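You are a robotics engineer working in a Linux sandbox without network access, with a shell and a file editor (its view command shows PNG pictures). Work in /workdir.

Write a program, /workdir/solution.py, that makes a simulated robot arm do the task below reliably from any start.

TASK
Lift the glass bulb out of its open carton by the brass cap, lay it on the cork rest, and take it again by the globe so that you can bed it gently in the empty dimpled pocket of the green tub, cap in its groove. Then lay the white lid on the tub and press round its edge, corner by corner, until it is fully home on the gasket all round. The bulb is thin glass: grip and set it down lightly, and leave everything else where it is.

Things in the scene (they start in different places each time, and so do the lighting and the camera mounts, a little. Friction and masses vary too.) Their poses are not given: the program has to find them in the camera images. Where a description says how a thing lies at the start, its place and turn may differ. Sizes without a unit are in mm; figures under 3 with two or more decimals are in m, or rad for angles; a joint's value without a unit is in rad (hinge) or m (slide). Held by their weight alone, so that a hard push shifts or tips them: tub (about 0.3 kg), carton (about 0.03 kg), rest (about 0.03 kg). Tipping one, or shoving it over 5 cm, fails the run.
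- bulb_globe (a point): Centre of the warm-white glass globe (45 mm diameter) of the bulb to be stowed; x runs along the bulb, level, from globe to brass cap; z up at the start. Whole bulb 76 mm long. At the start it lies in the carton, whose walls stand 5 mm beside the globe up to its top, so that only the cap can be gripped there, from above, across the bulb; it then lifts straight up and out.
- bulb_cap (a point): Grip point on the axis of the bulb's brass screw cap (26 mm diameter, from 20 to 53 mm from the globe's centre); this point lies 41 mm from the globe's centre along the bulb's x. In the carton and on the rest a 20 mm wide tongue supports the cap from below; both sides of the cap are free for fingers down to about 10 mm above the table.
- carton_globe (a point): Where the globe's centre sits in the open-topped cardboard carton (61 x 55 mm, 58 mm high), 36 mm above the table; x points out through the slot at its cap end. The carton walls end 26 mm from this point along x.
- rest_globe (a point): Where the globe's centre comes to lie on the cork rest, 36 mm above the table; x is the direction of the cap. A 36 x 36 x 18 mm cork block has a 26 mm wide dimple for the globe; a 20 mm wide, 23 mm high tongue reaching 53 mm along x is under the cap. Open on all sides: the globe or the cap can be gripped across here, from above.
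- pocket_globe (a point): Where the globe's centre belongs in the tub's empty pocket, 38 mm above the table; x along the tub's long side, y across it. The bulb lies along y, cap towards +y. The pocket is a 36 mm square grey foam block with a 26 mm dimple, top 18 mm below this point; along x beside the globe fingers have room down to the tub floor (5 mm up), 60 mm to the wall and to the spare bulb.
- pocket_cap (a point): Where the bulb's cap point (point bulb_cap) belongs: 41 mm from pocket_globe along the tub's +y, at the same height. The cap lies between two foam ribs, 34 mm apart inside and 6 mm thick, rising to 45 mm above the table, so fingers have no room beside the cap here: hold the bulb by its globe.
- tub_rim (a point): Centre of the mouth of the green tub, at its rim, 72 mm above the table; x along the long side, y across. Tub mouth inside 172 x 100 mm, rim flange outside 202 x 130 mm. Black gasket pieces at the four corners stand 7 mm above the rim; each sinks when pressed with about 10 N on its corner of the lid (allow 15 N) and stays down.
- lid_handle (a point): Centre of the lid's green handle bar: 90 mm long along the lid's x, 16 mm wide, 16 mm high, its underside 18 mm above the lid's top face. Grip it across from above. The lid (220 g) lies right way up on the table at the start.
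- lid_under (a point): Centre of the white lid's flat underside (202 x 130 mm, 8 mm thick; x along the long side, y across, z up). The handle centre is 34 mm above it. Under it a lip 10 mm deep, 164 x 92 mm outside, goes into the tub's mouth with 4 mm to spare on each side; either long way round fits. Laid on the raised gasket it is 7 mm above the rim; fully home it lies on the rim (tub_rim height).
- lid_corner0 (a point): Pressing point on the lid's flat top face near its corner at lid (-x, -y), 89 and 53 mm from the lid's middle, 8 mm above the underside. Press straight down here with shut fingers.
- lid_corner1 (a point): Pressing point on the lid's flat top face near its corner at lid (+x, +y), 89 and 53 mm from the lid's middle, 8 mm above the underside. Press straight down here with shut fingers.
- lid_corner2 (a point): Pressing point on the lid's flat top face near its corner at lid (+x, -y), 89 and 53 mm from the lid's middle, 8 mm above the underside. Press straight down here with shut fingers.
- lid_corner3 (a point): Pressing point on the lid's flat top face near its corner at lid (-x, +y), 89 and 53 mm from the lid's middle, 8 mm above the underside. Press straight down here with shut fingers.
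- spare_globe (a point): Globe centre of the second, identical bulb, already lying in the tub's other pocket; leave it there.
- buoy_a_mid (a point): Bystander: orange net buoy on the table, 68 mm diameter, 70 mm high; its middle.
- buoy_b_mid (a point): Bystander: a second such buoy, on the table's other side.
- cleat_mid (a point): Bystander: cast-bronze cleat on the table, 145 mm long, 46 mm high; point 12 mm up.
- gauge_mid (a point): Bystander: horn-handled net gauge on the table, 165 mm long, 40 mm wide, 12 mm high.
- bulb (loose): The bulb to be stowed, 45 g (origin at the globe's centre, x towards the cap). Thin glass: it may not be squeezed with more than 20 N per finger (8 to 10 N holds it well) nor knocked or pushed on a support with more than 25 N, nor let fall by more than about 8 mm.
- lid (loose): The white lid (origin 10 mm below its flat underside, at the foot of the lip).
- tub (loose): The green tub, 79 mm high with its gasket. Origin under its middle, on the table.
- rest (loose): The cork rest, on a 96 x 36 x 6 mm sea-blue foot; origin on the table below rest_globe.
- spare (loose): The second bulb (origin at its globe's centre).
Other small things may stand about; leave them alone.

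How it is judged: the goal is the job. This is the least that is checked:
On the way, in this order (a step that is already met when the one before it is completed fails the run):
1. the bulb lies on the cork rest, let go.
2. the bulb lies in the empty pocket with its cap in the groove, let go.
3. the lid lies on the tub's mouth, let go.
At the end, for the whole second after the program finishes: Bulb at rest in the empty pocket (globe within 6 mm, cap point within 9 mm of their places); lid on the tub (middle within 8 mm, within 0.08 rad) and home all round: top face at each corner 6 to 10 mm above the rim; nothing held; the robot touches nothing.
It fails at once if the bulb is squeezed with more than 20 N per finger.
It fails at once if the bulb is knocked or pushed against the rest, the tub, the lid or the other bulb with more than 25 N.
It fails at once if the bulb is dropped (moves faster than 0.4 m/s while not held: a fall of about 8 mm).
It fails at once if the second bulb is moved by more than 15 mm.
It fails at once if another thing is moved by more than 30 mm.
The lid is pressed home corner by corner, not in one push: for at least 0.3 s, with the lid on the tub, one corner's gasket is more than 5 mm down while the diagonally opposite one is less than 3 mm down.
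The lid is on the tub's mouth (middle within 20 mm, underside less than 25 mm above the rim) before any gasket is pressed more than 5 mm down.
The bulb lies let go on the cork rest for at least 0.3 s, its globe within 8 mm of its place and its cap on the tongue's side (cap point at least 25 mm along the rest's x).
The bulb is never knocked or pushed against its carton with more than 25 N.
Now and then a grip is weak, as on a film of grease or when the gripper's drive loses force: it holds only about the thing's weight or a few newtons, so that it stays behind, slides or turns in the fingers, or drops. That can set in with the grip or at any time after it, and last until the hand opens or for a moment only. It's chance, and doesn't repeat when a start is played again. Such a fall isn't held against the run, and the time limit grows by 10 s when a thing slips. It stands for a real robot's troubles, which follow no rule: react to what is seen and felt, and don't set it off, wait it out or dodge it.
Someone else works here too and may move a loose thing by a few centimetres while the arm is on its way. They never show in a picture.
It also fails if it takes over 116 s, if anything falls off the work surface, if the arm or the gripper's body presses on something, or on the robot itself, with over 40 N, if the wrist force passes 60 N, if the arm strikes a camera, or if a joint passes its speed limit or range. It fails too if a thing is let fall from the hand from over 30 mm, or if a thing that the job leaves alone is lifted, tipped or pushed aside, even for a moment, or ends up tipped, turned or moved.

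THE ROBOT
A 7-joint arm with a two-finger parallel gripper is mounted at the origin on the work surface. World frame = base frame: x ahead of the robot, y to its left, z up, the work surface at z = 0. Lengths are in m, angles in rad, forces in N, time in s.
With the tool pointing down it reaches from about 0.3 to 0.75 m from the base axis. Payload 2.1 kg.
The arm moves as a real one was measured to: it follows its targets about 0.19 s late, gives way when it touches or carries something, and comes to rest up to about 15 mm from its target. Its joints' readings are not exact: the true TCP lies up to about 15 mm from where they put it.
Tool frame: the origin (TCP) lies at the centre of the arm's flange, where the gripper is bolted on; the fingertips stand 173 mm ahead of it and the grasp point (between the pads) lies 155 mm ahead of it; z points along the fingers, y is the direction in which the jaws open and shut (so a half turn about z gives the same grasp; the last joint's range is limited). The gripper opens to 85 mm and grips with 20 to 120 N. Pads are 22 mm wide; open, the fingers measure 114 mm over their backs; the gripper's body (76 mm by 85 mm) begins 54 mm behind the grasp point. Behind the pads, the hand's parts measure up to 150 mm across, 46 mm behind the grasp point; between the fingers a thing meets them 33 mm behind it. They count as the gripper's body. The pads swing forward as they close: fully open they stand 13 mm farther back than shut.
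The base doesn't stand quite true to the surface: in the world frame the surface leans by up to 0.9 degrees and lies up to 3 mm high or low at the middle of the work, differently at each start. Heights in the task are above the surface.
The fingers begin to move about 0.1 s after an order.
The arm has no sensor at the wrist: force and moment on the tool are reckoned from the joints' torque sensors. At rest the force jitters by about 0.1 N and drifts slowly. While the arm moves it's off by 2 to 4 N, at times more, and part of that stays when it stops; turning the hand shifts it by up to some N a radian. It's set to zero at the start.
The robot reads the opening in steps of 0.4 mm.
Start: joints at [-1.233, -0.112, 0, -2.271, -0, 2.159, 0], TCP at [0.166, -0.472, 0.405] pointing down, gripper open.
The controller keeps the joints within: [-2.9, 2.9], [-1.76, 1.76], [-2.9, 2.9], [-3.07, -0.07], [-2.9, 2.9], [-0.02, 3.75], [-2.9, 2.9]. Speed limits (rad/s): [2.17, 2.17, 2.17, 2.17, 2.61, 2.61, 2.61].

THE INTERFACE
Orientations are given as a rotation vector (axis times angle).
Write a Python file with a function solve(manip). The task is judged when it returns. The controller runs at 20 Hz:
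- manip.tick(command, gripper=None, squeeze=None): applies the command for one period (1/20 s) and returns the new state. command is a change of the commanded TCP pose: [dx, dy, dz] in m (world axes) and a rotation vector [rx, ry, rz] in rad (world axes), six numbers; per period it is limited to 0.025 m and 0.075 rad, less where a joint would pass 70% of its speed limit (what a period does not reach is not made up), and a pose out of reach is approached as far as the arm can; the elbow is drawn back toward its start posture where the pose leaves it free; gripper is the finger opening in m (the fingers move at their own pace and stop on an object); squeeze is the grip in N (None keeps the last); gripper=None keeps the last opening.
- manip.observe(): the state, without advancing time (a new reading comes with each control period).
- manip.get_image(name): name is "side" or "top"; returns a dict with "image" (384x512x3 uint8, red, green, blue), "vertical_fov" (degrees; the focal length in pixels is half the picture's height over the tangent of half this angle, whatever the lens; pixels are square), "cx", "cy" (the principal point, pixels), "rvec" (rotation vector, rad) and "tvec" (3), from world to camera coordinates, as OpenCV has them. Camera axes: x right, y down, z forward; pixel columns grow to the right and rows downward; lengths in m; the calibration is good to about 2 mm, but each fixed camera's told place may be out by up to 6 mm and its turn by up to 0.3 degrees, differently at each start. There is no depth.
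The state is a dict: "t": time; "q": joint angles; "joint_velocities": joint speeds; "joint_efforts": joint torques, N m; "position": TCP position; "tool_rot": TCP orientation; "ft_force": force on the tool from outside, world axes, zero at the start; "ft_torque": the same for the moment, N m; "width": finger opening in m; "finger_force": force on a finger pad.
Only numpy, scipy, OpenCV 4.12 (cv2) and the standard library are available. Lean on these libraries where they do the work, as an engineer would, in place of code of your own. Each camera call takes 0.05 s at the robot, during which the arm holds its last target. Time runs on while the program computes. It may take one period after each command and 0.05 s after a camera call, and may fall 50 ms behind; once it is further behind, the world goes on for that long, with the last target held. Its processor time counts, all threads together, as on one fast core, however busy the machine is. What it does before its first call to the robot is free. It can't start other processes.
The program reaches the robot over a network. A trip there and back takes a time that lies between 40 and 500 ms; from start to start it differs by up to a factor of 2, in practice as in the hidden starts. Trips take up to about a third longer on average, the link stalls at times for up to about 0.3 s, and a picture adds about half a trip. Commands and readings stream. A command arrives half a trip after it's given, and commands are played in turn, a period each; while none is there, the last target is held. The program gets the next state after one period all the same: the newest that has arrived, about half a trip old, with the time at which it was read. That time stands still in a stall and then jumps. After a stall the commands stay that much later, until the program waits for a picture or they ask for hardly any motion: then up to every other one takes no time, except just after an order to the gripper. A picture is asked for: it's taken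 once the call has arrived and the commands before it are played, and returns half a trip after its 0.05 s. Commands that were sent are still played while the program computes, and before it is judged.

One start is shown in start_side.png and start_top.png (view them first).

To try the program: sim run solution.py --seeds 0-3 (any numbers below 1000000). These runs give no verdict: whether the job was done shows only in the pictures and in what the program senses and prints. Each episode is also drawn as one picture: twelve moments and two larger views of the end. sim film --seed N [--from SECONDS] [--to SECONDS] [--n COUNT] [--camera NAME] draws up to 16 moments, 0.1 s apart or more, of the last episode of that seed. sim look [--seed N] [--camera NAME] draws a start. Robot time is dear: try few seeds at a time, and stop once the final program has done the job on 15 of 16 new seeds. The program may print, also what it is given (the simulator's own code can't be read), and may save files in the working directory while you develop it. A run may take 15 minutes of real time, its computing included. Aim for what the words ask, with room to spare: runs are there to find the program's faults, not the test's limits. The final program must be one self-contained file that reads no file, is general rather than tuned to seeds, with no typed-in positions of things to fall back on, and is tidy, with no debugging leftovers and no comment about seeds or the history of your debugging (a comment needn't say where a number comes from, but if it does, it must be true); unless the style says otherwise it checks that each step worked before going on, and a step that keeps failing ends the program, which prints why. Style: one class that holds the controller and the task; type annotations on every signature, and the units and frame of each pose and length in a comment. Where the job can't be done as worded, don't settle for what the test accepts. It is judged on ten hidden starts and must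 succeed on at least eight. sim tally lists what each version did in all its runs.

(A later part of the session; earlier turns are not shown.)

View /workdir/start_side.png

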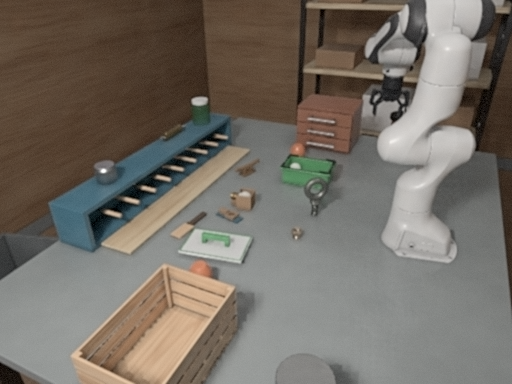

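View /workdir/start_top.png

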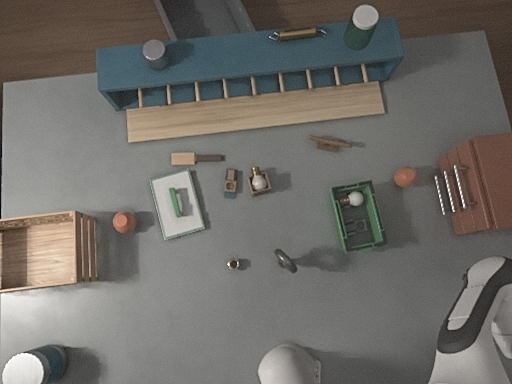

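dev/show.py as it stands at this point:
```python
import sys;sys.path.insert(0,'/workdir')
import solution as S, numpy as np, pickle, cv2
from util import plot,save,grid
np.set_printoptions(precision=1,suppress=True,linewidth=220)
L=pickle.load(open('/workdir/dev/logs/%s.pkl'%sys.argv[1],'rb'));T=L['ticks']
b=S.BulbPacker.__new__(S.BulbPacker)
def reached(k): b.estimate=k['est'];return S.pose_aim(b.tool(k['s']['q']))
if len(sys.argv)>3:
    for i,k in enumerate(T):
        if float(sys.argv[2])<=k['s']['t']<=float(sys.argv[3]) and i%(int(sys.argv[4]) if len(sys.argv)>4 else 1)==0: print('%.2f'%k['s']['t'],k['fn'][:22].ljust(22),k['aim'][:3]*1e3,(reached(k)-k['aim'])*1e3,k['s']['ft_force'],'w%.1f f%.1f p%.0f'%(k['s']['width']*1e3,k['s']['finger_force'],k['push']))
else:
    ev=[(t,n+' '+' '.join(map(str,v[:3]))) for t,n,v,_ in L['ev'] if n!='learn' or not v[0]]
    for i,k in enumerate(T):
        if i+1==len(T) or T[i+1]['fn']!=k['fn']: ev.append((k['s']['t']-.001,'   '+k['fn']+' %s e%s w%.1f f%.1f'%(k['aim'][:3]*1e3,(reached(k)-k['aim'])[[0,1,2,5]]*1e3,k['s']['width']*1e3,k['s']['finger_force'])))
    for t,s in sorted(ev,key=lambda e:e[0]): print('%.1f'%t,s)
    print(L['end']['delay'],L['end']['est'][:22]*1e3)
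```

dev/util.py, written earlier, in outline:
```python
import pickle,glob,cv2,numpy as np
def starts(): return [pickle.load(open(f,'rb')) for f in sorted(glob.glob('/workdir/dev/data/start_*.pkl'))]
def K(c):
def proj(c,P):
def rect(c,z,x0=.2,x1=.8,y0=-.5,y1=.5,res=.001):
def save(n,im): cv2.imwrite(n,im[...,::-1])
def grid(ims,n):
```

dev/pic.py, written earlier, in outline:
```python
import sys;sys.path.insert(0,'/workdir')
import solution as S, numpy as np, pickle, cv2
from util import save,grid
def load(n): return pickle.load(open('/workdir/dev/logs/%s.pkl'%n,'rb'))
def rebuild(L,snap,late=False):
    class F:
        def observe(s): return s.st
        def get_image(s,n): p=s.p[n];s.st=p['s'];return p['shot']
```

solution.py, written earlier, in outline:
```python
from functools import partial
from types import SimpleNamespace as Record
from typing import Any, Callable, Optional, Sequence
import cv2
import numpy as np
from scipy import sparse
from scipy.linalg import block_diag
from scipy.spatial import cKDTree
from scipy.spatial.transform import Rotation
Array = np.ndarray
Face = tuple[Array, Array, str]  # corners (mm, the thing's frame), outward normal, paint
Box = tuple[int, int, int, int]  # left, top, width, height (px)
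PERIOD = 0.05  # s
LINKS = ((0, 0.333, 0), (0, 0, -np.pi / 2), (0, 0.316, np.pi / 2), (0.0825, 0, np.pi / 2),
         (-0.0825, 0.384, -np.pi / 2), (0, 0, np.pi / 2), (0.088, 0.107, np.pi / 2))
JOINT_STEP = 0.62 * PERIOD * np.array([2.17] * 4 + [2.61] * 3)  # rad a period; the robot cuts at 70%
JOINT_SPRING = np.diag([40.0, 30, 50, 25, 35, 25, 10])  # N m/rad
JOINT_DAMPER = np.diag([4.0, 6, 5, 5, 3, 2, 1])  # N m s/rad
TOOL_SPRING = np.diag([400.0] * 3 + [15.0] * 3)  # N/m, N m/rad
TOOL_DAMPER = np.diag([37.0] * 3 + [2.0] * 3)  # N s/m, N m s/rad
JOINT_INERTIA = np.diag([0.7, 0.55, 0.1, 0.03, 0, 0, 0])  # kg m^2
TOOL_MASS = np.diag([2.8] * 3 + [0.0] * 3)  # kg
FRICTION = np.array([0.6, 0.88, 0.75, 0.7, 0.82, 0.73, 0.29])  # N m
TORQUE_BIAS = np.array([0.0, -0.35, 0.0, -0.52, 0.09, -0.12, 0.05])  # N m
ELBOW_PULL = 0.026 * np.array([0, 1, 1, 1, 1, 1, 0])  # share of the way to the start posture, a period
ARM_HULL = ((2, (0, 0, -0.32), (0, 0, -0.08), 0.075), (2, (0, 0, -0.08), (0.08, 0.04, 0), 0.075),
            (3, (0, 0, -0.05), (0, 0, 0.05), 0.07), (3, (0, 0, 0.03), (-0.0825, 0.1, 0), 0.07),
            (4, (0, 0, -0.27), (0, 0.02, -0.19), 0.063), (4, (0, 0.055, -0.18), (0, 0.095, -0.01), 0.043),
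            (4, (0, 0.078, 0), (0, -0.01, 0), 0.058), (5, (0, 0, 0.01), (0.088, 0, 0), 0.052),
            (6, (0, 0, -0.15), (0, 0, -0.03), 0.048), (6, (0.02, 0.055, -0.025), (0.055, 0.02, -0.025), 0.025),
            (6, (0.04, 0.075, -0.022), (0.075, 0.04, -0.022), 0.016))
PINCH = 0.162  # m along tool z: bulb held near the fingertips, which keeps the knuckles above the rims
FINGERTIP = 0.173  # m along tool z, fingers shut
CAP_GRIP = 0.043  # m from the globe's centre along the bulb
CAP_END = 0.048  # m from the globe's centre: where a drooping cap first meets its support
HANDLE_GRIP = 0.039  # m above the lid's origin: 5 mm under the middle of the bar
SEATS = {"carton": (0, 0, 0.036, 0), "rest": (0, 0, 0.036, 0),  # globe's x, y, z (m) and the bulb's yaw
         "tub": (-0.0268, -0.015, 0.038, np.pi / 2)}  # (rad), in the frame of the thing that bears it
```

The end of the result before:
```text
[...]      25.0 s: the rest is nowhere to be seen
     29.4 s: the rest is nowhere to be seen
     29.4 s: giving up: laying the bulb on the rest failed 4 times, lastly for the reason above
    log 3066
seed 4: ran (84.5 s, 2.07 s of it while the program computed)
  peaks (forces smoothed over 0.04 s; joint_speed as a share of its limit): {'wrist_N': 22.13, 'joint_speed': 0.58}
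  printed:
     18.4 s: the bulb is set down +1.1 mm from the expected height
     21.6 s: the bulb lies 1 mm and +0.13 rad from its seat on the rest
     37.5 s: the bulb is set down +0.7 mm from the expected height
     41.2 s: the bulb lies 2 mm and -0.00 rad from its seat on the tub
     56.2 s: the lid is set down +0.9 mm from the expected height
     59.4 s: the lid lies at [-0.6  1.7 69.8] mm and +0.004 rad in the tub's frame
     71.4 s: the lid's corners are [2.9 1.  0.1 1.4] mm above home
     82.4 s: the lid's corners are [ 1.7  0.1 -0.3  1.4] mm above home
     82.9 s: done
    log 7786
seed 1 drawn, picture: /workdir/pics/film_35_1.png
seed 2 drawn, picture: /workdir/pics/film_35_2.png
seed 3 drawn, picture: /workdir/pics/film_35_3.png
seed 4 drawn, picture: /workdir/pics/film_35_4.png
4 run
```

```bash
cd /workdir/dev; export OMP_NUM_THREADS=1; python show.py 3066 | cut -c1-150 | head -50; python show.py 9268 | cut -c1-130; python - <<'EOF'
import pickle,cv2,numpy as np
from util import save,grid
L=pickle.load(open('logs/3066.pkl','rb'));P=L['pics'];print(len(P))
save('/tmp/b.png',grid([p['shot']['image'] for p in (P[0],P[1],P[6],P[7],P[8],P[9])],3))
EOF
python pic.py 9268,2761,7786 bulb
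```

View /tmp/b.png

View /tmp/a.png

```text
0.5 spot tub [544. 252.   0.] 0.00 score 0.70
0.5 sight tub top 0.76 0.93 mv1.7 sh1.00
0.5 spot lid [ 416. -328.    0.] 2.02 score 0.72
0.5 sight lid top 0.73 0.92 mv2.4 sh1.00
0.5 spot carton [412. 104.   0.] -0.22 score 0.52
0.5 sight carton top 0.53 0.91 mv1.2 sh1.00
0.5 spot rest [540.  92.   0.] -0.22 score 0.24
0.5 sight rest top 0.36 0.82 mv0.5 sh1.00
0.5 sight tub side 0.77 0.94 mv1.5 sh1.00
0.5 sight lid side 0.66 0.82 mv0.5 sh1.00
0.5 sight carton side 0.68 0.94 mv0.8 sh1.00
0.5 sight rest side 0.38 0.96 mv0.9 sh0.39
3.4    move<survey<run [519.1 -29.7 140. ] e[  0.4 -15.7   3.2  -1.4] w60.2 f0.0
3.6    wait<look<survey [519.1 -29.7 140. ] e[-0.6  3.7 -0.4  3. ] w60.2 f0.0
5.6    move<approach<pick_bulb [457.4  97.5 140. ] e[  6.4  -6.5   0.  -66.2] w44.1 f0.0
5.9    wait<look<approach [457.4  97.5 140. ] e[-0.3  0.2  1.1 -0.4] w44.1 f0.0
6.5 sight carton top None
6.5 sight carton side 0.68 0.94 mv0.3 sh1.00
7.4    move<descend<pick_bulb [458.   98.1  81. ] e[ 0.6 -0.4 27.7  0.7] w44.1 f0.0
8.2    settle<descend<pick_bulb [458.   98.1  81. ] e[ 0.7  0.5 -1.8 -0.4] w44.1 f0.0
9.0    move<descend<pick_bulb [458.   98.1  36. ] e[ 0.1  0.2 20.8  0.3] w44.1 f0.0
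9.5    settle<descend<pick_bulb [458.   98.1  36. ] e[-0.8 -0.4  1.6  0.4] w44.1 f0.0
11.4    set_fingers<grip_bulb<pick_bulb [458.   98.1  36. ] e[ 1.2  0.7  2.5 -2.4] w25.6 f8.0
12.5    move<pick_bulb<bring_bulb [458.   98.1 140. ] e[  0.7   0.9 -14.5  -1.5] w25.6 f7.9
13.3    move<approach<lay_bulb [583.8  84.4 140. ] e[-41.7   5.6   7.3  39.5] w25.6 f7.9
13.5    wait<look<approach [583.8  84.4 140. ] e[-0.1 -1.7  1.1  1.3] w25.6 f7.9
14.2 sight rest top None
14.2 sight rest side 0.17 0.92 mv4.0 sh0.37
15.3    move<step_aside<find_again [456.3 249.3 140.1] e[ 11.8  -6.3  -1.  -24.4] w25.6 f7.9
15.6    wait<look<step_aside [456.3 249.3 140.1] e[-2.6  2.3  0.9  4.4] w25.6 f7.9
16.2 say the rest is nowhere to be seen
16.6    move<back_off<run [456.4 249.8 150. ] e[-0.3 -1.9 -9.  -2.9] w25.6 f7.9
17.7    move<approach<lay_bulb [583.9  84.2 140. ] e[-8.8 13.3  1.4 25.6] w25.6 f7.9
17.9    wait<look<approach [583.9  84.2 140. ] e[ 0.7 -4.7 -1.1 -4.9] w25.6 f7.9
18.5 sight rest top None
18.5 sight rest side 0.17 0.94 mv3.7 sh0.37
19.8    move<step_aside<find_again [456.3 249.3 140.1] e[ 12.7  -6.1  -0.8 -25.9] w25.6 f7.9
20.0    wait<look<step_aside [456.3 249.3 140.1] e[-1.9  2.6  1.   2.1] w25.6 f7.9
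20.6 say the rest is nowhere to be seen
21.0    move<back_off<run [456.2 249.4 150. ] e[-0.5 -0.5 -9.3 -3.8] w25.6 f7.9
22.1    move<approach<lay_bulb [583.8  84.3 140. ] e[-8.8 12.7  1.4 25.9] w25.6 f7.9
22.4    wait<look<approach [583.8  84.3 140. ] e[ 0.6 -5.3 -1.  -4.7] w25.6 f7.9
23.0 sight rest top None
23.0 sight rest side 0.17 0.92 mv3.8 sh0.37
24.2    move<step_aside<find_again [456.3 249.3 140. ] e[ 12.7  -6.7  -0.8 -25.6] w25.6 f7.9
24.4    wait<look<step_aside [456.3 249.3 140. ] e[-2.   2.3  1.   2.6] w25.6 f7.9
25.0 say the rest is nowhere to be seen
25.4    move<back_off<run [456.4 249.2 150. ] e[-0.7 -0.6 -9.2 -3.3] w25.6 f7.9
26.5    move<approach<lay_bulb [583.9  84.2 140. ] e[-9.7 14.5  1.6 28.6] w25.6 f7.9
26.8    wait<look<approach [583.9  84.2 140. ] e[ 0.7 -5.3 -1.  -4.8] w25.6 f7.9
0.6 spot tub [524. 296.   0.] 0.22 score 0.76
0.6 sight tub top 0.79 0.88 mv2.1 sh1.00
0.6 spot lid [ 528. -328.    0.] 0.90 score 0.72
0.6 sight lid top 0.73 0.91 mv0.9 sh1.00
0.6 spot carton [600. -64.   0.] -0.67 score 0.48
0.6 sight carton top 0.51 0.88 mv1.3 sh1.00
0.6 spot rest [416. -76.   0.] 0.22 score 0.34
0.6 sight rest top 0.41 0.86 mv1.1 sh1.00
0.6 sight tub side 0.76 0.77 mv0.7 sh1.00
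0.6 sight lid side 0.72 0.95 mv0.7 sh1.00
0.6 sight carton side 0.53 0.96 mv0.3 sh1.00
0.6 sight rest side 0.52 0.94 mv0.3 sh1.00
2.9    move<survey<run [ 477.4 -206.2  140. ] e[ -6.4 -21.2   5.9  -7.4] w60.2 f0.0
3.1    wait<look<survey [ 477.4 -206.2  140. ] e[ 1.3  5.3 -0.3  5.5] w60.2 f0.0
5.0    move<approach<pick_bulb [633.2 -96.4 140. ] e[-24.3 -18.3   4.3 -43.4] w44.1 f0.0
5.3    wait<look<approach [633.2 -96.4 140. ] e[-0.3  4.2  0.2  4.8] w44.1 f0.0
6.0 sight carton top None
6.0 sight carton side 0.52 0.96 mv0.2 sh1.00
7.0    move<descend<pick_bulb [633.3 -95.7  81. ] e[-0.5 -1.  31.4 -1.8] w44.1 f0.0
8.5    settle<descend<pick_bulb [633.3 -95.7  81. ] e[ 1.1 -0.   1.1 -1.7] w44.1 f0.0
9.2    move<descend<pick_bulb [633.3 -95.7  36. ] e[-1.   0.1 18.5 -1.9] w44.1 f0.0
9.6    settle<descend<pick_bulb [633.3 -95.7  36. ] e[-0.4 -0.1  0.2 -1.8] w44.1 f0.0
11.7    set_fingers<grip_bulb<pick_bulb [633.3 -95.7  36. ] e[ 1.  -0.4  1.  -1.3] w26.0 f9.0
12.8    move<pick_bulb<bring_bulb [633.3 -95.7 140. ] e[  0.8  -0.1 -12.2  -1.9] w26.0 f8.8
14.0    move<approach<lay_bulb [461.  -73.2 140. ] e[  24.5   -2.4   -1.  -105.2] w26.0 f8.8
14.2    wait<look<approach [461.  -73.2 140. ] e[-0.6  1.9  1.2  0.3] w26.0 f8.8
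14.9 sight rest top None
14.9 sight rest side 0.50 0.95 mv0.1 sh1.00
14.9 say the bulb has drooped by 0.2 rad and slid by 0 mm
14.9 check_held_bulb bulb side 51 69 #4
15.4    move<lay_bulb<bring_bulb [460.  -72.7 139.9] e[0.2 1.9 1.8 2.1] w26.0 f8.8
16.6    move<lower<lay_bulb [461.1 -72.6  51.1] e[-0.9 -1.2 10.9  0.8] w26.0 f8.8
17.1    settle<lower<lay_bulb [461.1 -72.6  51.1] e[-1.  -0.8 -0.1  1.1] w26.0 f8.8
18.5 say the bulb is set down +1.7 mm from the expected height
18.7    lower<lay_bulb<bring_bulb [461.1 -72.6  37.8] e[ 0.4 -0.5  1.   0.6] w26.0 f8.8
19.1    let_go<lay_bulb<bring_bulb [461.1 -72.6  37.8] e[ 0.6 -0.6  2.8  0.6] w37.7 f0.0
21.0    move<step_aside<find_bulb [ 446.  -267.4  140. ] e[ 6.8 27.   0.2 49.9] w38.1 f0.0
21.2    wait<look<step_aside [ 446.  -267.4  140. ] e[-1.1 -2.4 -0.8 -4. ] w38.1 f0.0
21.9 spot bulb [426. -79.  36.] 0.22 score 0.64
21.9 sight bulb top 0.50 0.95 mv1.7 sh1.00
21.9 say the bulb lies 3 mm and +0.05 rad from its seat on the rest
21.9 sight bulb top 0.49 0.94 mv1.0 sh1.00
23.3    move<approach<pick_bulb [420.8 -81.  140. ] e[ 12.3 -19.5  -1.9 -54.1] w61.9 f0.0
23.5    wait<look<approach [420.8 -81.  140. ] e[0.3 3.1 0.4 1.5] w61.9 f0.0
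24.2 sight bulb top None
24.2 sight bulb side 0.54 0.96 mv2.8 sh1.00
25.5    move<step_aside<find_bulb [ 423.2 -302.1  140.4] e[ 5.  24.5  1.3 41.4] w61.9 f0.0
25.8    wait<look<step_aside [ 423.2 -302.1  140.4] e[-1.1 -2.1 -0.7 -3.9] w61.9 f0.0
26.5 spot bulb [425. -82.  36.] 0.22 score 0.66
26.5 sight bulb top 0.49 0.95 mv1.1 sh1.00
26.5 say the bulb lies 3 mm and +0.04 rad from its seat on the rest
26.5 sight bulb top 0.48 0.95 mv1.0 sh1.00
26.5 say on a second look the bulb is 0 mm from where it was
28.0    move<approach<pick_bulb [421.2 -82.3 140. ] e[  9.2 -21.2  -1.2 -49.5] w61.9 f0.0
28.9    move<descend<pick_bulb [421.2 -82.3  81. ] e[ 0.8  1.3 34.7 -1.4] w61.9 f0.0
29.6    settle<descend<pick_bulb [421.2 -82.3  81. ] e[-0.3 -0.7 -1.7 -0.1] w61.9 f0.0
30.3    move<descend<pick_bulb [421.2 -82.3  36. ] e[ 0.4 -0.9 17.8  0.6] w61.9 f0.0
31.0    settle<descend<pick_bulb [421.2 -82.3  36. ] e[-0.7 -0.3  0.7  1.5] w61.9 f0.0
34.1    set_fingers<grip_bulb<pick_bulb [421.2 -82.3  36. ] e[ 1.7 -0.7  2.  -0.2] w44.1 f9.6
35.2    move<pick_bulb<bring_bulb [421.2 -82.3 140. ] e[  1.2  -0.1 -12.7  -2.2] w44.1 f9.6
37.0    move<approach<lay_bulb [511.2 273.1 140. ] e[   5.2  -21.1   -1.  -100. ] w44.1 f9.6
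37.3    wait<look<approach [511.2 273.1 140. ] e[-3.1  3.3 -1.  -1.4] w44.1 f9.6
38.0 sight tub top None
38.0 sight tub side 0.72 0.79 mv0.0 sh0.97
38.0 check_held_bulb bulb side 49 56 #2
38.4    move<lay_bulb<bring_bulb [510.7 274.  139.3] e[-0.3 -2.3 -1.6 -2.9] w44.1 f9.6
39.6    move<lower<lay_bulb [510.7 274.   53.7] e[-0.7 -1.   8.8 -0.5] w44.1 f9.6
40.0    settle<lower<lay_bulb [510.7 274.   53.7] e[-1.  -0.7 -1.5 -0.1] w44.1 f9.6
41.5 say the bulb is set down +0.0 mm from the expected height
41.7    lower<lay_bulb<bring_bulb [510.7 274.   38.7] e[ 2.3 -0.5  0.5 -4. ] w44.1 f9.7
42.2    let_go<lay_bulb<bring_bulb [510.7 274.   38.7] e[ 1.1  0.6  1.6 -2.9] w55.5 f0.0
43.9    move<step_aside<find_bulb [384.  350.6 140. ] e[ 51.9 -20.2  -3.9 -95.2] w55.9 f0.0
44.1    wait<look<step_aside [384.  350.6 140. ] e[-0.3  4.4 -2.4  2.4] w55.9 f0.0
44.9 spot bulb [515. 277.  36.] 1.80 score 0.73
44.9 sight bulb top 0.12 0.93 mv1.1 sh1.00
44.9 say the bulb lies 2 mm and -0.07 rad from its seat on the tub
44.9 sight bulb top 0.12 0.93 mv1.3 sh1.00
48.0    move<approach<pick_lid [ 530.2 -334.1  140. ] e[ 8.8 25.9  0.4 34. ] w49.8 f0.0
48.2    wait<look<approach [ 530.2 -334.1  140. ] e[-4.1 -1.3  0.4 -4.4] w49.8 f0.0
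49.0 sight lid top None
49.0 sight lid side 0.69 0.95 mv0.4 sh1.00
49.9    move<descend<pick_lid [ 530.1 -334.    84. ] e[ 0.4  2.  30.9  1.7] w49.8 f0.0
51.2    settle<descend<pick_lid [ 530.1 -334.    84. ] e[ 1.1 -0.4  1.5  2.9] w49.8 f0.0
52.0    move<descend<pick_lid [ 530.1 -334.    39. ] e[-0.8  0.8 17.5  2. ] w49.8 f0.0
52.4    settle<descend<pick_lid [ 530.1 -334.    39. ] e[-0.5  0.2  0.3  2.7] w49.8 f0.0
53.1    set_fingers<pick_lid<close_tub [ 530.1 -334.    39. ] e[ 1.4 -0.9  1.6  2.2] w15.0 f51.1
54.0    move<pick_lid<close_tub [ 530.1 -334.   140. ] e[  0.    0.3 -22.3   3.2] w15.0 f50.7
56.5    move<approach<lay_lid [534.2 293.2 150. ] e[ 11.5 -22.8  -2.7  37. ] w15.0 f50.6
56.7    wait<look<approach [534.2 293.2 150. ] e[-4.3  2.8 -1.5  4.8] w15.0 f50.6
57.4 sight tub top None
57.4 sight tub side 0.36 0.64 mv0.3 sh0.59
57.4 sight lid side 0.45 0.91 mv1.8 sh0.91
57.4 sight lid top None
57.9    move<lay_lid<close_tub [535.9 293.4 150.3] e[-4.3 -2.9 -1.2 -3.7] w15.0 f50.6
58.5    move<lower<lay_lid [535.9 293.4 126. ] e[-1.8 -3.9 14.8  0.8] w15.0 f50.7
59.3    settle<lower<lay_lid [535.9 293.4 126. ] e[-0.3 -1.1  0.6  3.3] w15.0 f50.7
61.3 say the lid is set down -1.8 mm from the expected height
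61.4    lower<lay_lid<close_tub [535.9 293.4 109.2] e[ 0.1 -0.1  1.  -2.5] w15.0 f51.3
61.9    let_go<lay_lid<close_tub [535.9 293.4 109.2] e[ 1.   0.5  3.8 -2.4] w39.5 f0.0
63.6    move<step_aside<lay_lid [323.2 407.3 140. ] e[ 23.2  -1.9   1.2 -41.1] w39.9 f0.0
63.9    wait<look<step_aside [323.2 407.3 140. ] e[-1.7  2.9  2.3  0.4] w39.9 f0.0
64.6 sight lid top 0.82 0.97 mv1.5 sh1.00
64.6 say the lid lies at [-2.4  2.5 68.4] mm and -0.002 rad in the tub's frame
65.0    move<press_lid<close_tub [322.9 407.9 150. ] e[ 1.9 -0.2 -6.9 -2.9] w39.5 f0.0
66.6    move<press_corner<press_lid [458.5 223.9 110. ] e[ 1.1 -0.2 35.3 -2.7] w0.0 f0.0
67.4    press_corner<press_lid<close_tub [458.5 223.9  91. ] e[-2.4  0.4  5.9 -2. ] w0.0 f6.6
68.1    wait<press_corner<press_lid [458.5 223.9  91. ] e[-2.9 -0.1  1.1 -3.1] w-0.0 f10.1
68.5    press_corner<press_lid<close_tub [458.5 223.9 110. ] e[ -2.7   0.  -16.8  -2.9] w-0.0 f0.9
69.5    move<press_corner<press_lid [631.  258.6 110. ] e[-28.5  -6.3   8.   -3.5] w0.0 f0.0
70.3    press_corner<press_lid<close_tub [631.  258.6  91. ] e[-0.9 -0.9  4.6 -1.8] w0.0 f4.7
71.0    wait<press_corner<press_lid [631.  258.6  91. ] e[-1.1 -1.3 -0.7 -2.2] w-0.0 f9.1
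71.4    press_corner<press_lid<close_tub [631.  258.6 110. ] e[ -0.9  -1.2 -18.9  -2.4] w-0.0 f2.3
72.1    move<press_corner<press_lid [610.5 360.5 110. ] e[  8.2 -36.7  -0.1   2.2] w0.0 f0.0
72.9    press_corner<press_lid<close_tub [610.5 360.5  91. ] e[-2.   2.5  5.  -3. ] w-0.0 f4.6
73.6    wait<press_corner<press_lid [610.5 360.5  91. ] e[-1.9  2.6 -0.8 -3.1] w-0.0 f9.5
74.0    press_corner<press_lid<close_tub [610.5 360.5 110. ] e[ -1.7   2.7 -18.9  -3. ] w-0.0 f1.4
75.0    move<press_corner<press_lid [438.  325.8 110. ] e[38.  17.3 -5.4  2.7] w0.0 f0.0
75.8    press_corner<press_lid<close_tub [438.  325.8  91. ] e[-1.8  1.1  5.8  0. ] w0.0 f3.9
76.5    wait<press_corner<press_lid [438.  325.8  91. ] e[-2.2  1.5  0.2  0.7] w0.0 f9.1
76.9    press_corner<press_lid<close_tub [438.  325.8 110. ] e[ -2.    1.6 -18.2   0.7] w-0.0 f0.5
76.9 say the lid's corners are [ 1.1 -0.7 -0.8  0.2] mm above home
77.6    move<press_corner<press_lid [458.5 223.9 110. ] e[-1.6 37.2 -1.3 -5.6] w0.0 f0.0
78.4    press_corner<press_lid<close_tub [458.5 223.9  91. ] e[-1.9 -1.7  3.1 -0.3] w0.0 f0.0
79.1    wait<press_corner<press_lid [458.5 223.9  91. ] e[-2.5 -1.9 -0.1 -0.6] w0.0 f9.4
79.5    press_corner<press_lid<close_tub [458.5 223.9 110. ] e[ -2.2  -1.8 -18.6  -0.6] w0.0 f0.6
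80.5    move<press_corner<press_lid [631.  258.6 110. ] e[-28.2  -6.1   7.4  -3.4] w0.0 f0.0
81.3    press_corner<press_lid<close_tub [631.  258.6  91. ] e[-2.  -1.8 -0.7 -1.7] w0.0 f0.0
82.0    wait<press_corner<press_lid [631.  258.6  91. ] e[-1.5 -1.7 -1.6 -1.6] w0.0 f9.0
82.4    press_corner<press_lid<close_tub [631.  258.6 110. ] e[ -1.3  -1.6 -20.   -1.6] w0.0 f0.8
83.1    move<press_corner<press_lid [610.5 360.5 110. ] e[  9.4 -39.4  -0.4   2.1] w0.0 f0.0
83.9    press_corner<press_lid<close_tub [610.5 360.5  91. ] e[-3.4  0.8 -0.5 -3.5] w0.0 f0.1
84.6    wait<press_corner<press_lid [610.5 360.5  91. ] e[-3.   1.2 -1.3 -3.4] w-0.0 f8.8
85.0    press_corner<press_lid<close_tub [610.5 360.5 110. ] e[ -2.8   1.3 -19.6  -3.4] w-0.0 f1.3
86.0    move<press_corner<press_lid [438.  325.8 110. ] e[36.3 16.8 -5.5  2.9] w0.0 f0.0
86.8    press_corner<press_lid<close_tub [438.  325.8  91. ] e[-2.6 -0.   2.3 -0.1] w0.0 f0.0
87.5    wait<press_corner<press_lid [438.  325.8  91. ] e[-2.8  0.2  0.2  0.2] w0.0 f9.1
87.9    press_corner<press_lid<close_tub [438.  325.8 110. ] e[ -2.5   0.3 -18.3   0.2] w-0.0 f0.5
87.9 say the lid's corners are [-0.1 -1.6 -1.3  0.2] mm above home
88.4    move<press_lid<close_tub [438.  325.8 150. ] e[  1.3   2.8 -29.5   0.2] w0.0 f0.0
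88.4 say done
7 [-1.2  2.8  4.7 -8.5  6.2  0.8 -1.1  0.1 -0.9  3.   2.2 -5.  -2.1  0.2  2.4 -0.6  0.6  0.1 -2.4  1.5 -1.7  3.7]
22
```

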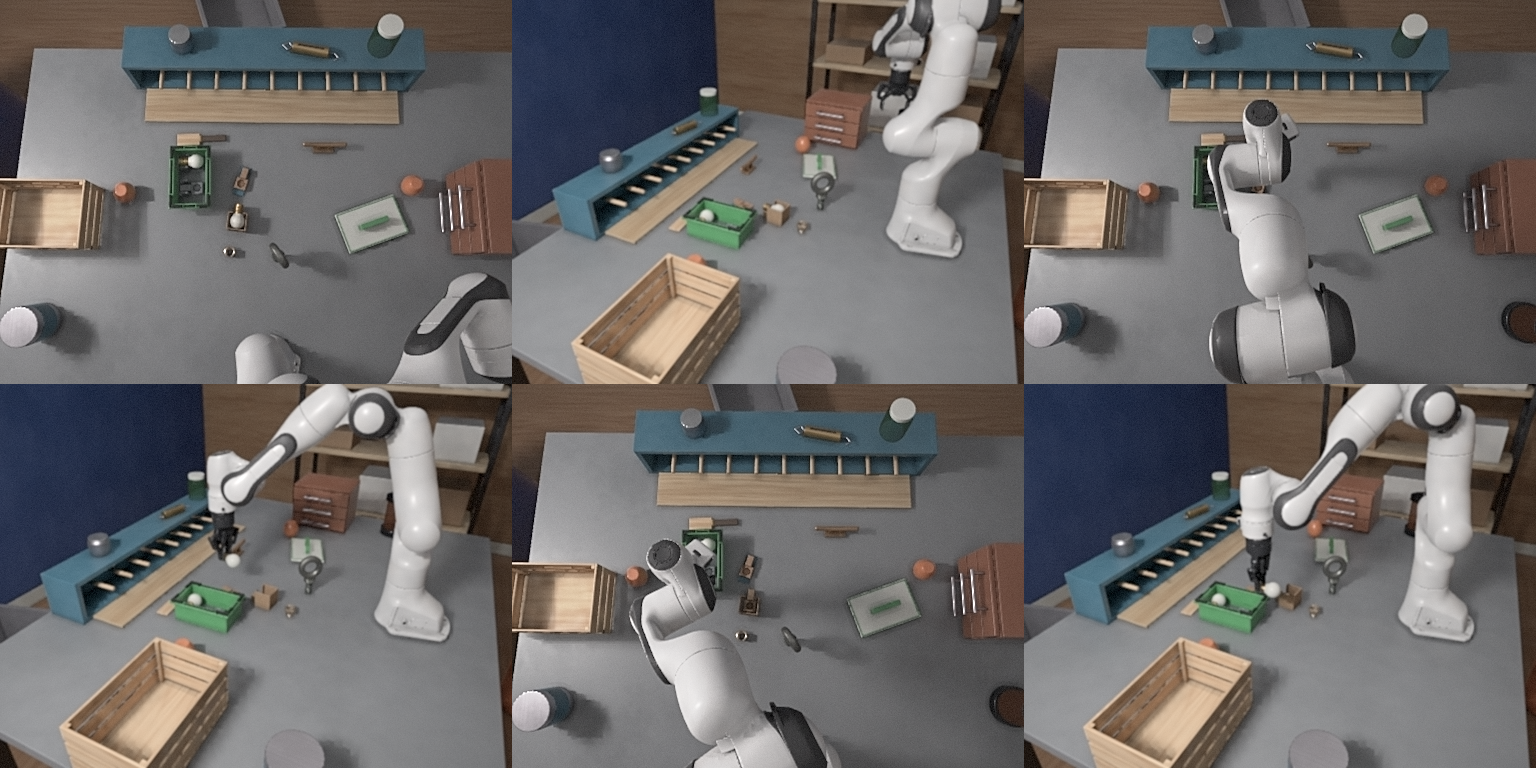

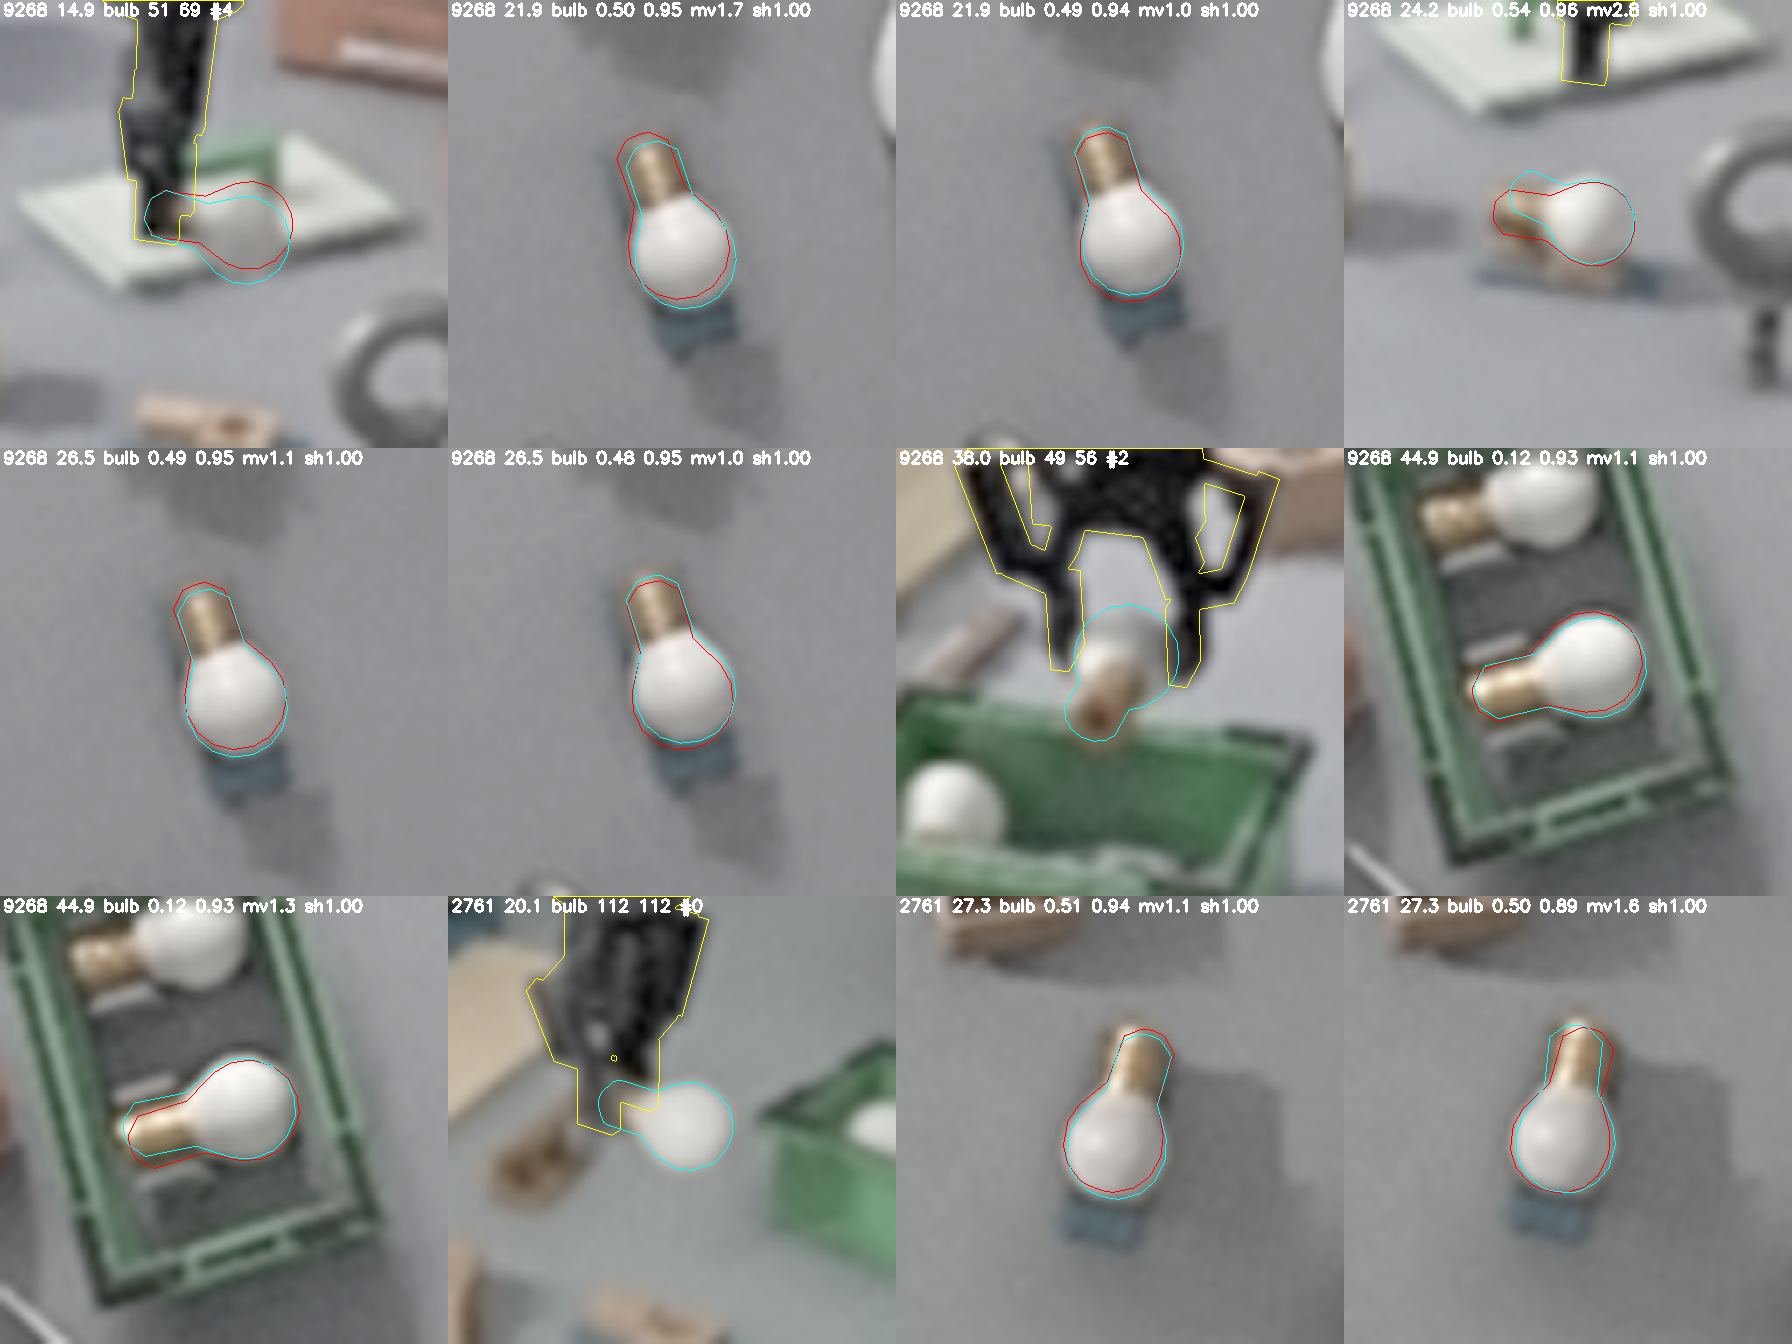

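```bash
cd /workdir/dev; export OMP_NUM_THREADS=1; for n in 9268 2761 3066 7786; do cp logs/$n.pkl logs/b_$n.pkl; done; cat > t3.py <<'EOF'
import sys;sys.path.insert(0,'/workdir')
from util import starts,save,grid,pickle,glob
import solution as S, numpy as np, cv2, time
from pic import load,rebuild
np.set_printoptions(precision=2,suppress=True,linewidth=220)
class Fake:
    def __init__(s,im): s.im=im
    def observe(s): return s.im['s']
    def get_image(s,n): return s.im[n]
def cases():
    out=[]
    for i,im in enumerate(starts()):
        b=S.BulbPacker(Fake(im));b.take_pictures();names=("tub","lid","carton","rest")
        for n in names: b.find(n)
        for n in names: b.measure(n,'side',6)
        b.manip=None;out.append((str(i),b))
    return out
def local(v,sig):
    ratio=np.log((v.image+np.float32(5))/(v.tone+5));m=ratio.mean(2)
    w=np.exp(-S.blur(ratio.var(2),.7)/.03**2)*(m>-.6)*(m<.2)
    return v.tone*np.exp(S.blur(w*m,sig)/(S.blur(w,sig)+.02))[...,None]
if __name__=='__main__':
    C=cases();pickle.dump(C,open('cases.pkl','wb'))
    L=load('b_3066');snap=[e[3] for e in L['ev'] if e[1]=='say'][0];b=rebuild(L,snap);b.held=None;b.anchors.pop('bulb');b.measure('rest','top',1);t=b.view('top');t.tone=local(t,6)
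    w=S.search_table(t,'rest',(.48,.68,-.02,.16),0,~b.arm_pixels(t,t.q),False)[1];print(w[:3,3]);b.anchor('rest',lambda _:w,S.UPRIGHT);C.append(('sh',b))
    for sig in(0,4,7,12):
      for name in('rest','carton'):
        R=[]
        for n,b in C:
            if n=='sh' and name=='carton': continue
            v=b.view('top')
            if sig: v.tone=local(v,sig)
            free=~b.arm_pixels(v,v.q);T=b.where(name);bd=(T[:2,3:]+(-.09,.09)).ravel()
            s0=S.search_table(v,name,bd,0,free,False)[0]
            s2=S.search(v,S.MODELS[name],[T@S.level(0,0,0,np.pi)],12,free,False).score
            s1=S.search_table(v,name,S.WORK_AREA,0,free&~S.silhouette(v,S.MODELS[name],T),False)[0];R.append((s0,s1,s2))
        print(sig,name);print(np.array(R).T)
EOF
python t3.py
```

```text
[0.59 0.06 0.  ]
0 rest
[[ 0.34  0.4   0.4   0.22  0.43  0.25  0.47  0.42  0.4   0.37  0.4   0.44  0.33  0.42  0.39  0.47 -0.06]
 [ 0.17  0.17  0.18  0.16  0.16  0.21  0.15  0.22  0.21  0.18  0.16  0.22  0.22  0.23  0.2   0.18  0.16]
 [-0.   -0.02 -0.02 -0.09 -0.   -0.05 -0.01 -0.03 -0.04 -0.01 -0.01 -0.    0.01 -0.01 -0.    0.05 -0.04]]
0 carton
[[0.47 0.51 0.48 0.52 0.46 0.57 0.6  0.63 0.48 0.53 0.58 0.46 0.49 0.54 0.56 0.58]
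 [0.32 0.36 0.37 0.34 0.38 0.36 0.37 0.33 0.39 0.36 0.38 0.3  0.31 0.37 0.38 0.38]
 [0.49 0.49 0.49 0.48 0.49 0.52 0.65 0.61 0.47 0.55 0.59 0.47 0.51 0.51 0.55 0.57]]
4 rest
[[ 0.31  0.45  0.4   0.23  0.5   0.18  0.5   0.33  0.41  0.26  0.28  0.49  0.31  0.46  0.35  0.45 -0.09]
 [ 0.18  0.2   0.2   0.18  0.16  0.2   0.18  0.21  0.21  0.19  0.19  0.21  0.17  0.19  0.18  0.17  0.23]
 [-0.04 -0.01 -0.03 -0.03 -0.01 -0.11  0.03 -0.02 -0.01 -0.02 -0.03 -0.02 -0.04  0.   -0.02  0.01 -0.02]]
4 carton
[[0.49 0.55 0.52 0.64 0.56 0.56 0.65 0.62 0.54 0.57 0.67 0.47 0.53 0.62 0.6  0.62]
 [0.32 0.37 0.37 0.35 0.38 0.34 0.37 0.32 0.39 0.35 0.38 0.36 0.37 0.39 0.36 0.41]
 [0.51 0.48 0.5  0.53 0.53 0.51 0.72 0.58 0.47 0.55 0.64 0.44 0.52 0.57 0.56 0.59]]
7 rest
[[ 0.33  0.46  0.42  0.24  0.5   0.21  0.52  0.38  0.42  0.3   0.34  0.48  0.33  0.46  0.39  0.47 -0.1 ]
 [ 0.16  0.18  0.18  0.17  0.14  0.2   0.19  0.21  0.2   0.16  0.19  0.2   0.18  0.17  0.18  0.17  0.22]
 [-0.04 -0.04 -0.03 -0.03 -0.01 -0.1   0.04 -0.03 -0.02 -0.04 -0.04 -0.01 -0.    0.01 -0.03  0.04 -0.04]]
7 carton
[[0.51 0.57 0.55 0.66 0.58 0.56 0.67 0.64 0.57 0.57 0.67 0.48 0.55 0.65 0.61 0.63]
 [0.32 0.37 0.38 0.35 0.38 0.34 0.38 0.33 0.39 0.35 0.38 0.37 0.35 0.39 0.37 0.4 ]
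 [0.52 0.5  0.53 0.55 0.55 0.5  0.73 0.6  0.49 0.57 0.64 0.46 0.53 0.59 0.57 0.6 ]]
12 rest
[[ 0.34  0.44  0.42  0.28  0.48  0.23  0.51  0.41  0.41  0.34  0.38  0.46  0.33  0.46  0.4   0.48 -0.12]
 [ 0.14  0.17  0.17  0.17  0.14  0.2   0.2   0.21  0.19  0.15  0.18  0.21  0.18  0.17  0.18  0.17  0.2 ]
 [-0.03 -0.04 -0.04 -0.01 -0.02 -0.08  0.02 -0.04 -0.05 -0.09 -0.04 -0.01 -0.   -0.   -0.04  0.04 -0.05]]
12 carton
[[0.52 0.55 0.54 0.65 0.54 0.55 0.66 0.63 0.56 0.57 0.63 0.48 0.55 0.62 0.6  0.62]
 [0.3  0.36 0.38 0.36 0.38 0.35 0.37 0.33 0.39 0.35 0.38 0.35 0.33 0.39 0.37 0.4 ]
 [0.5  0.5  0.52 0.55 0.53 0.49 0.71 0.61 0.5  0.57 0.63 0.47 0.55 0.56 0.57 0.59]]
```

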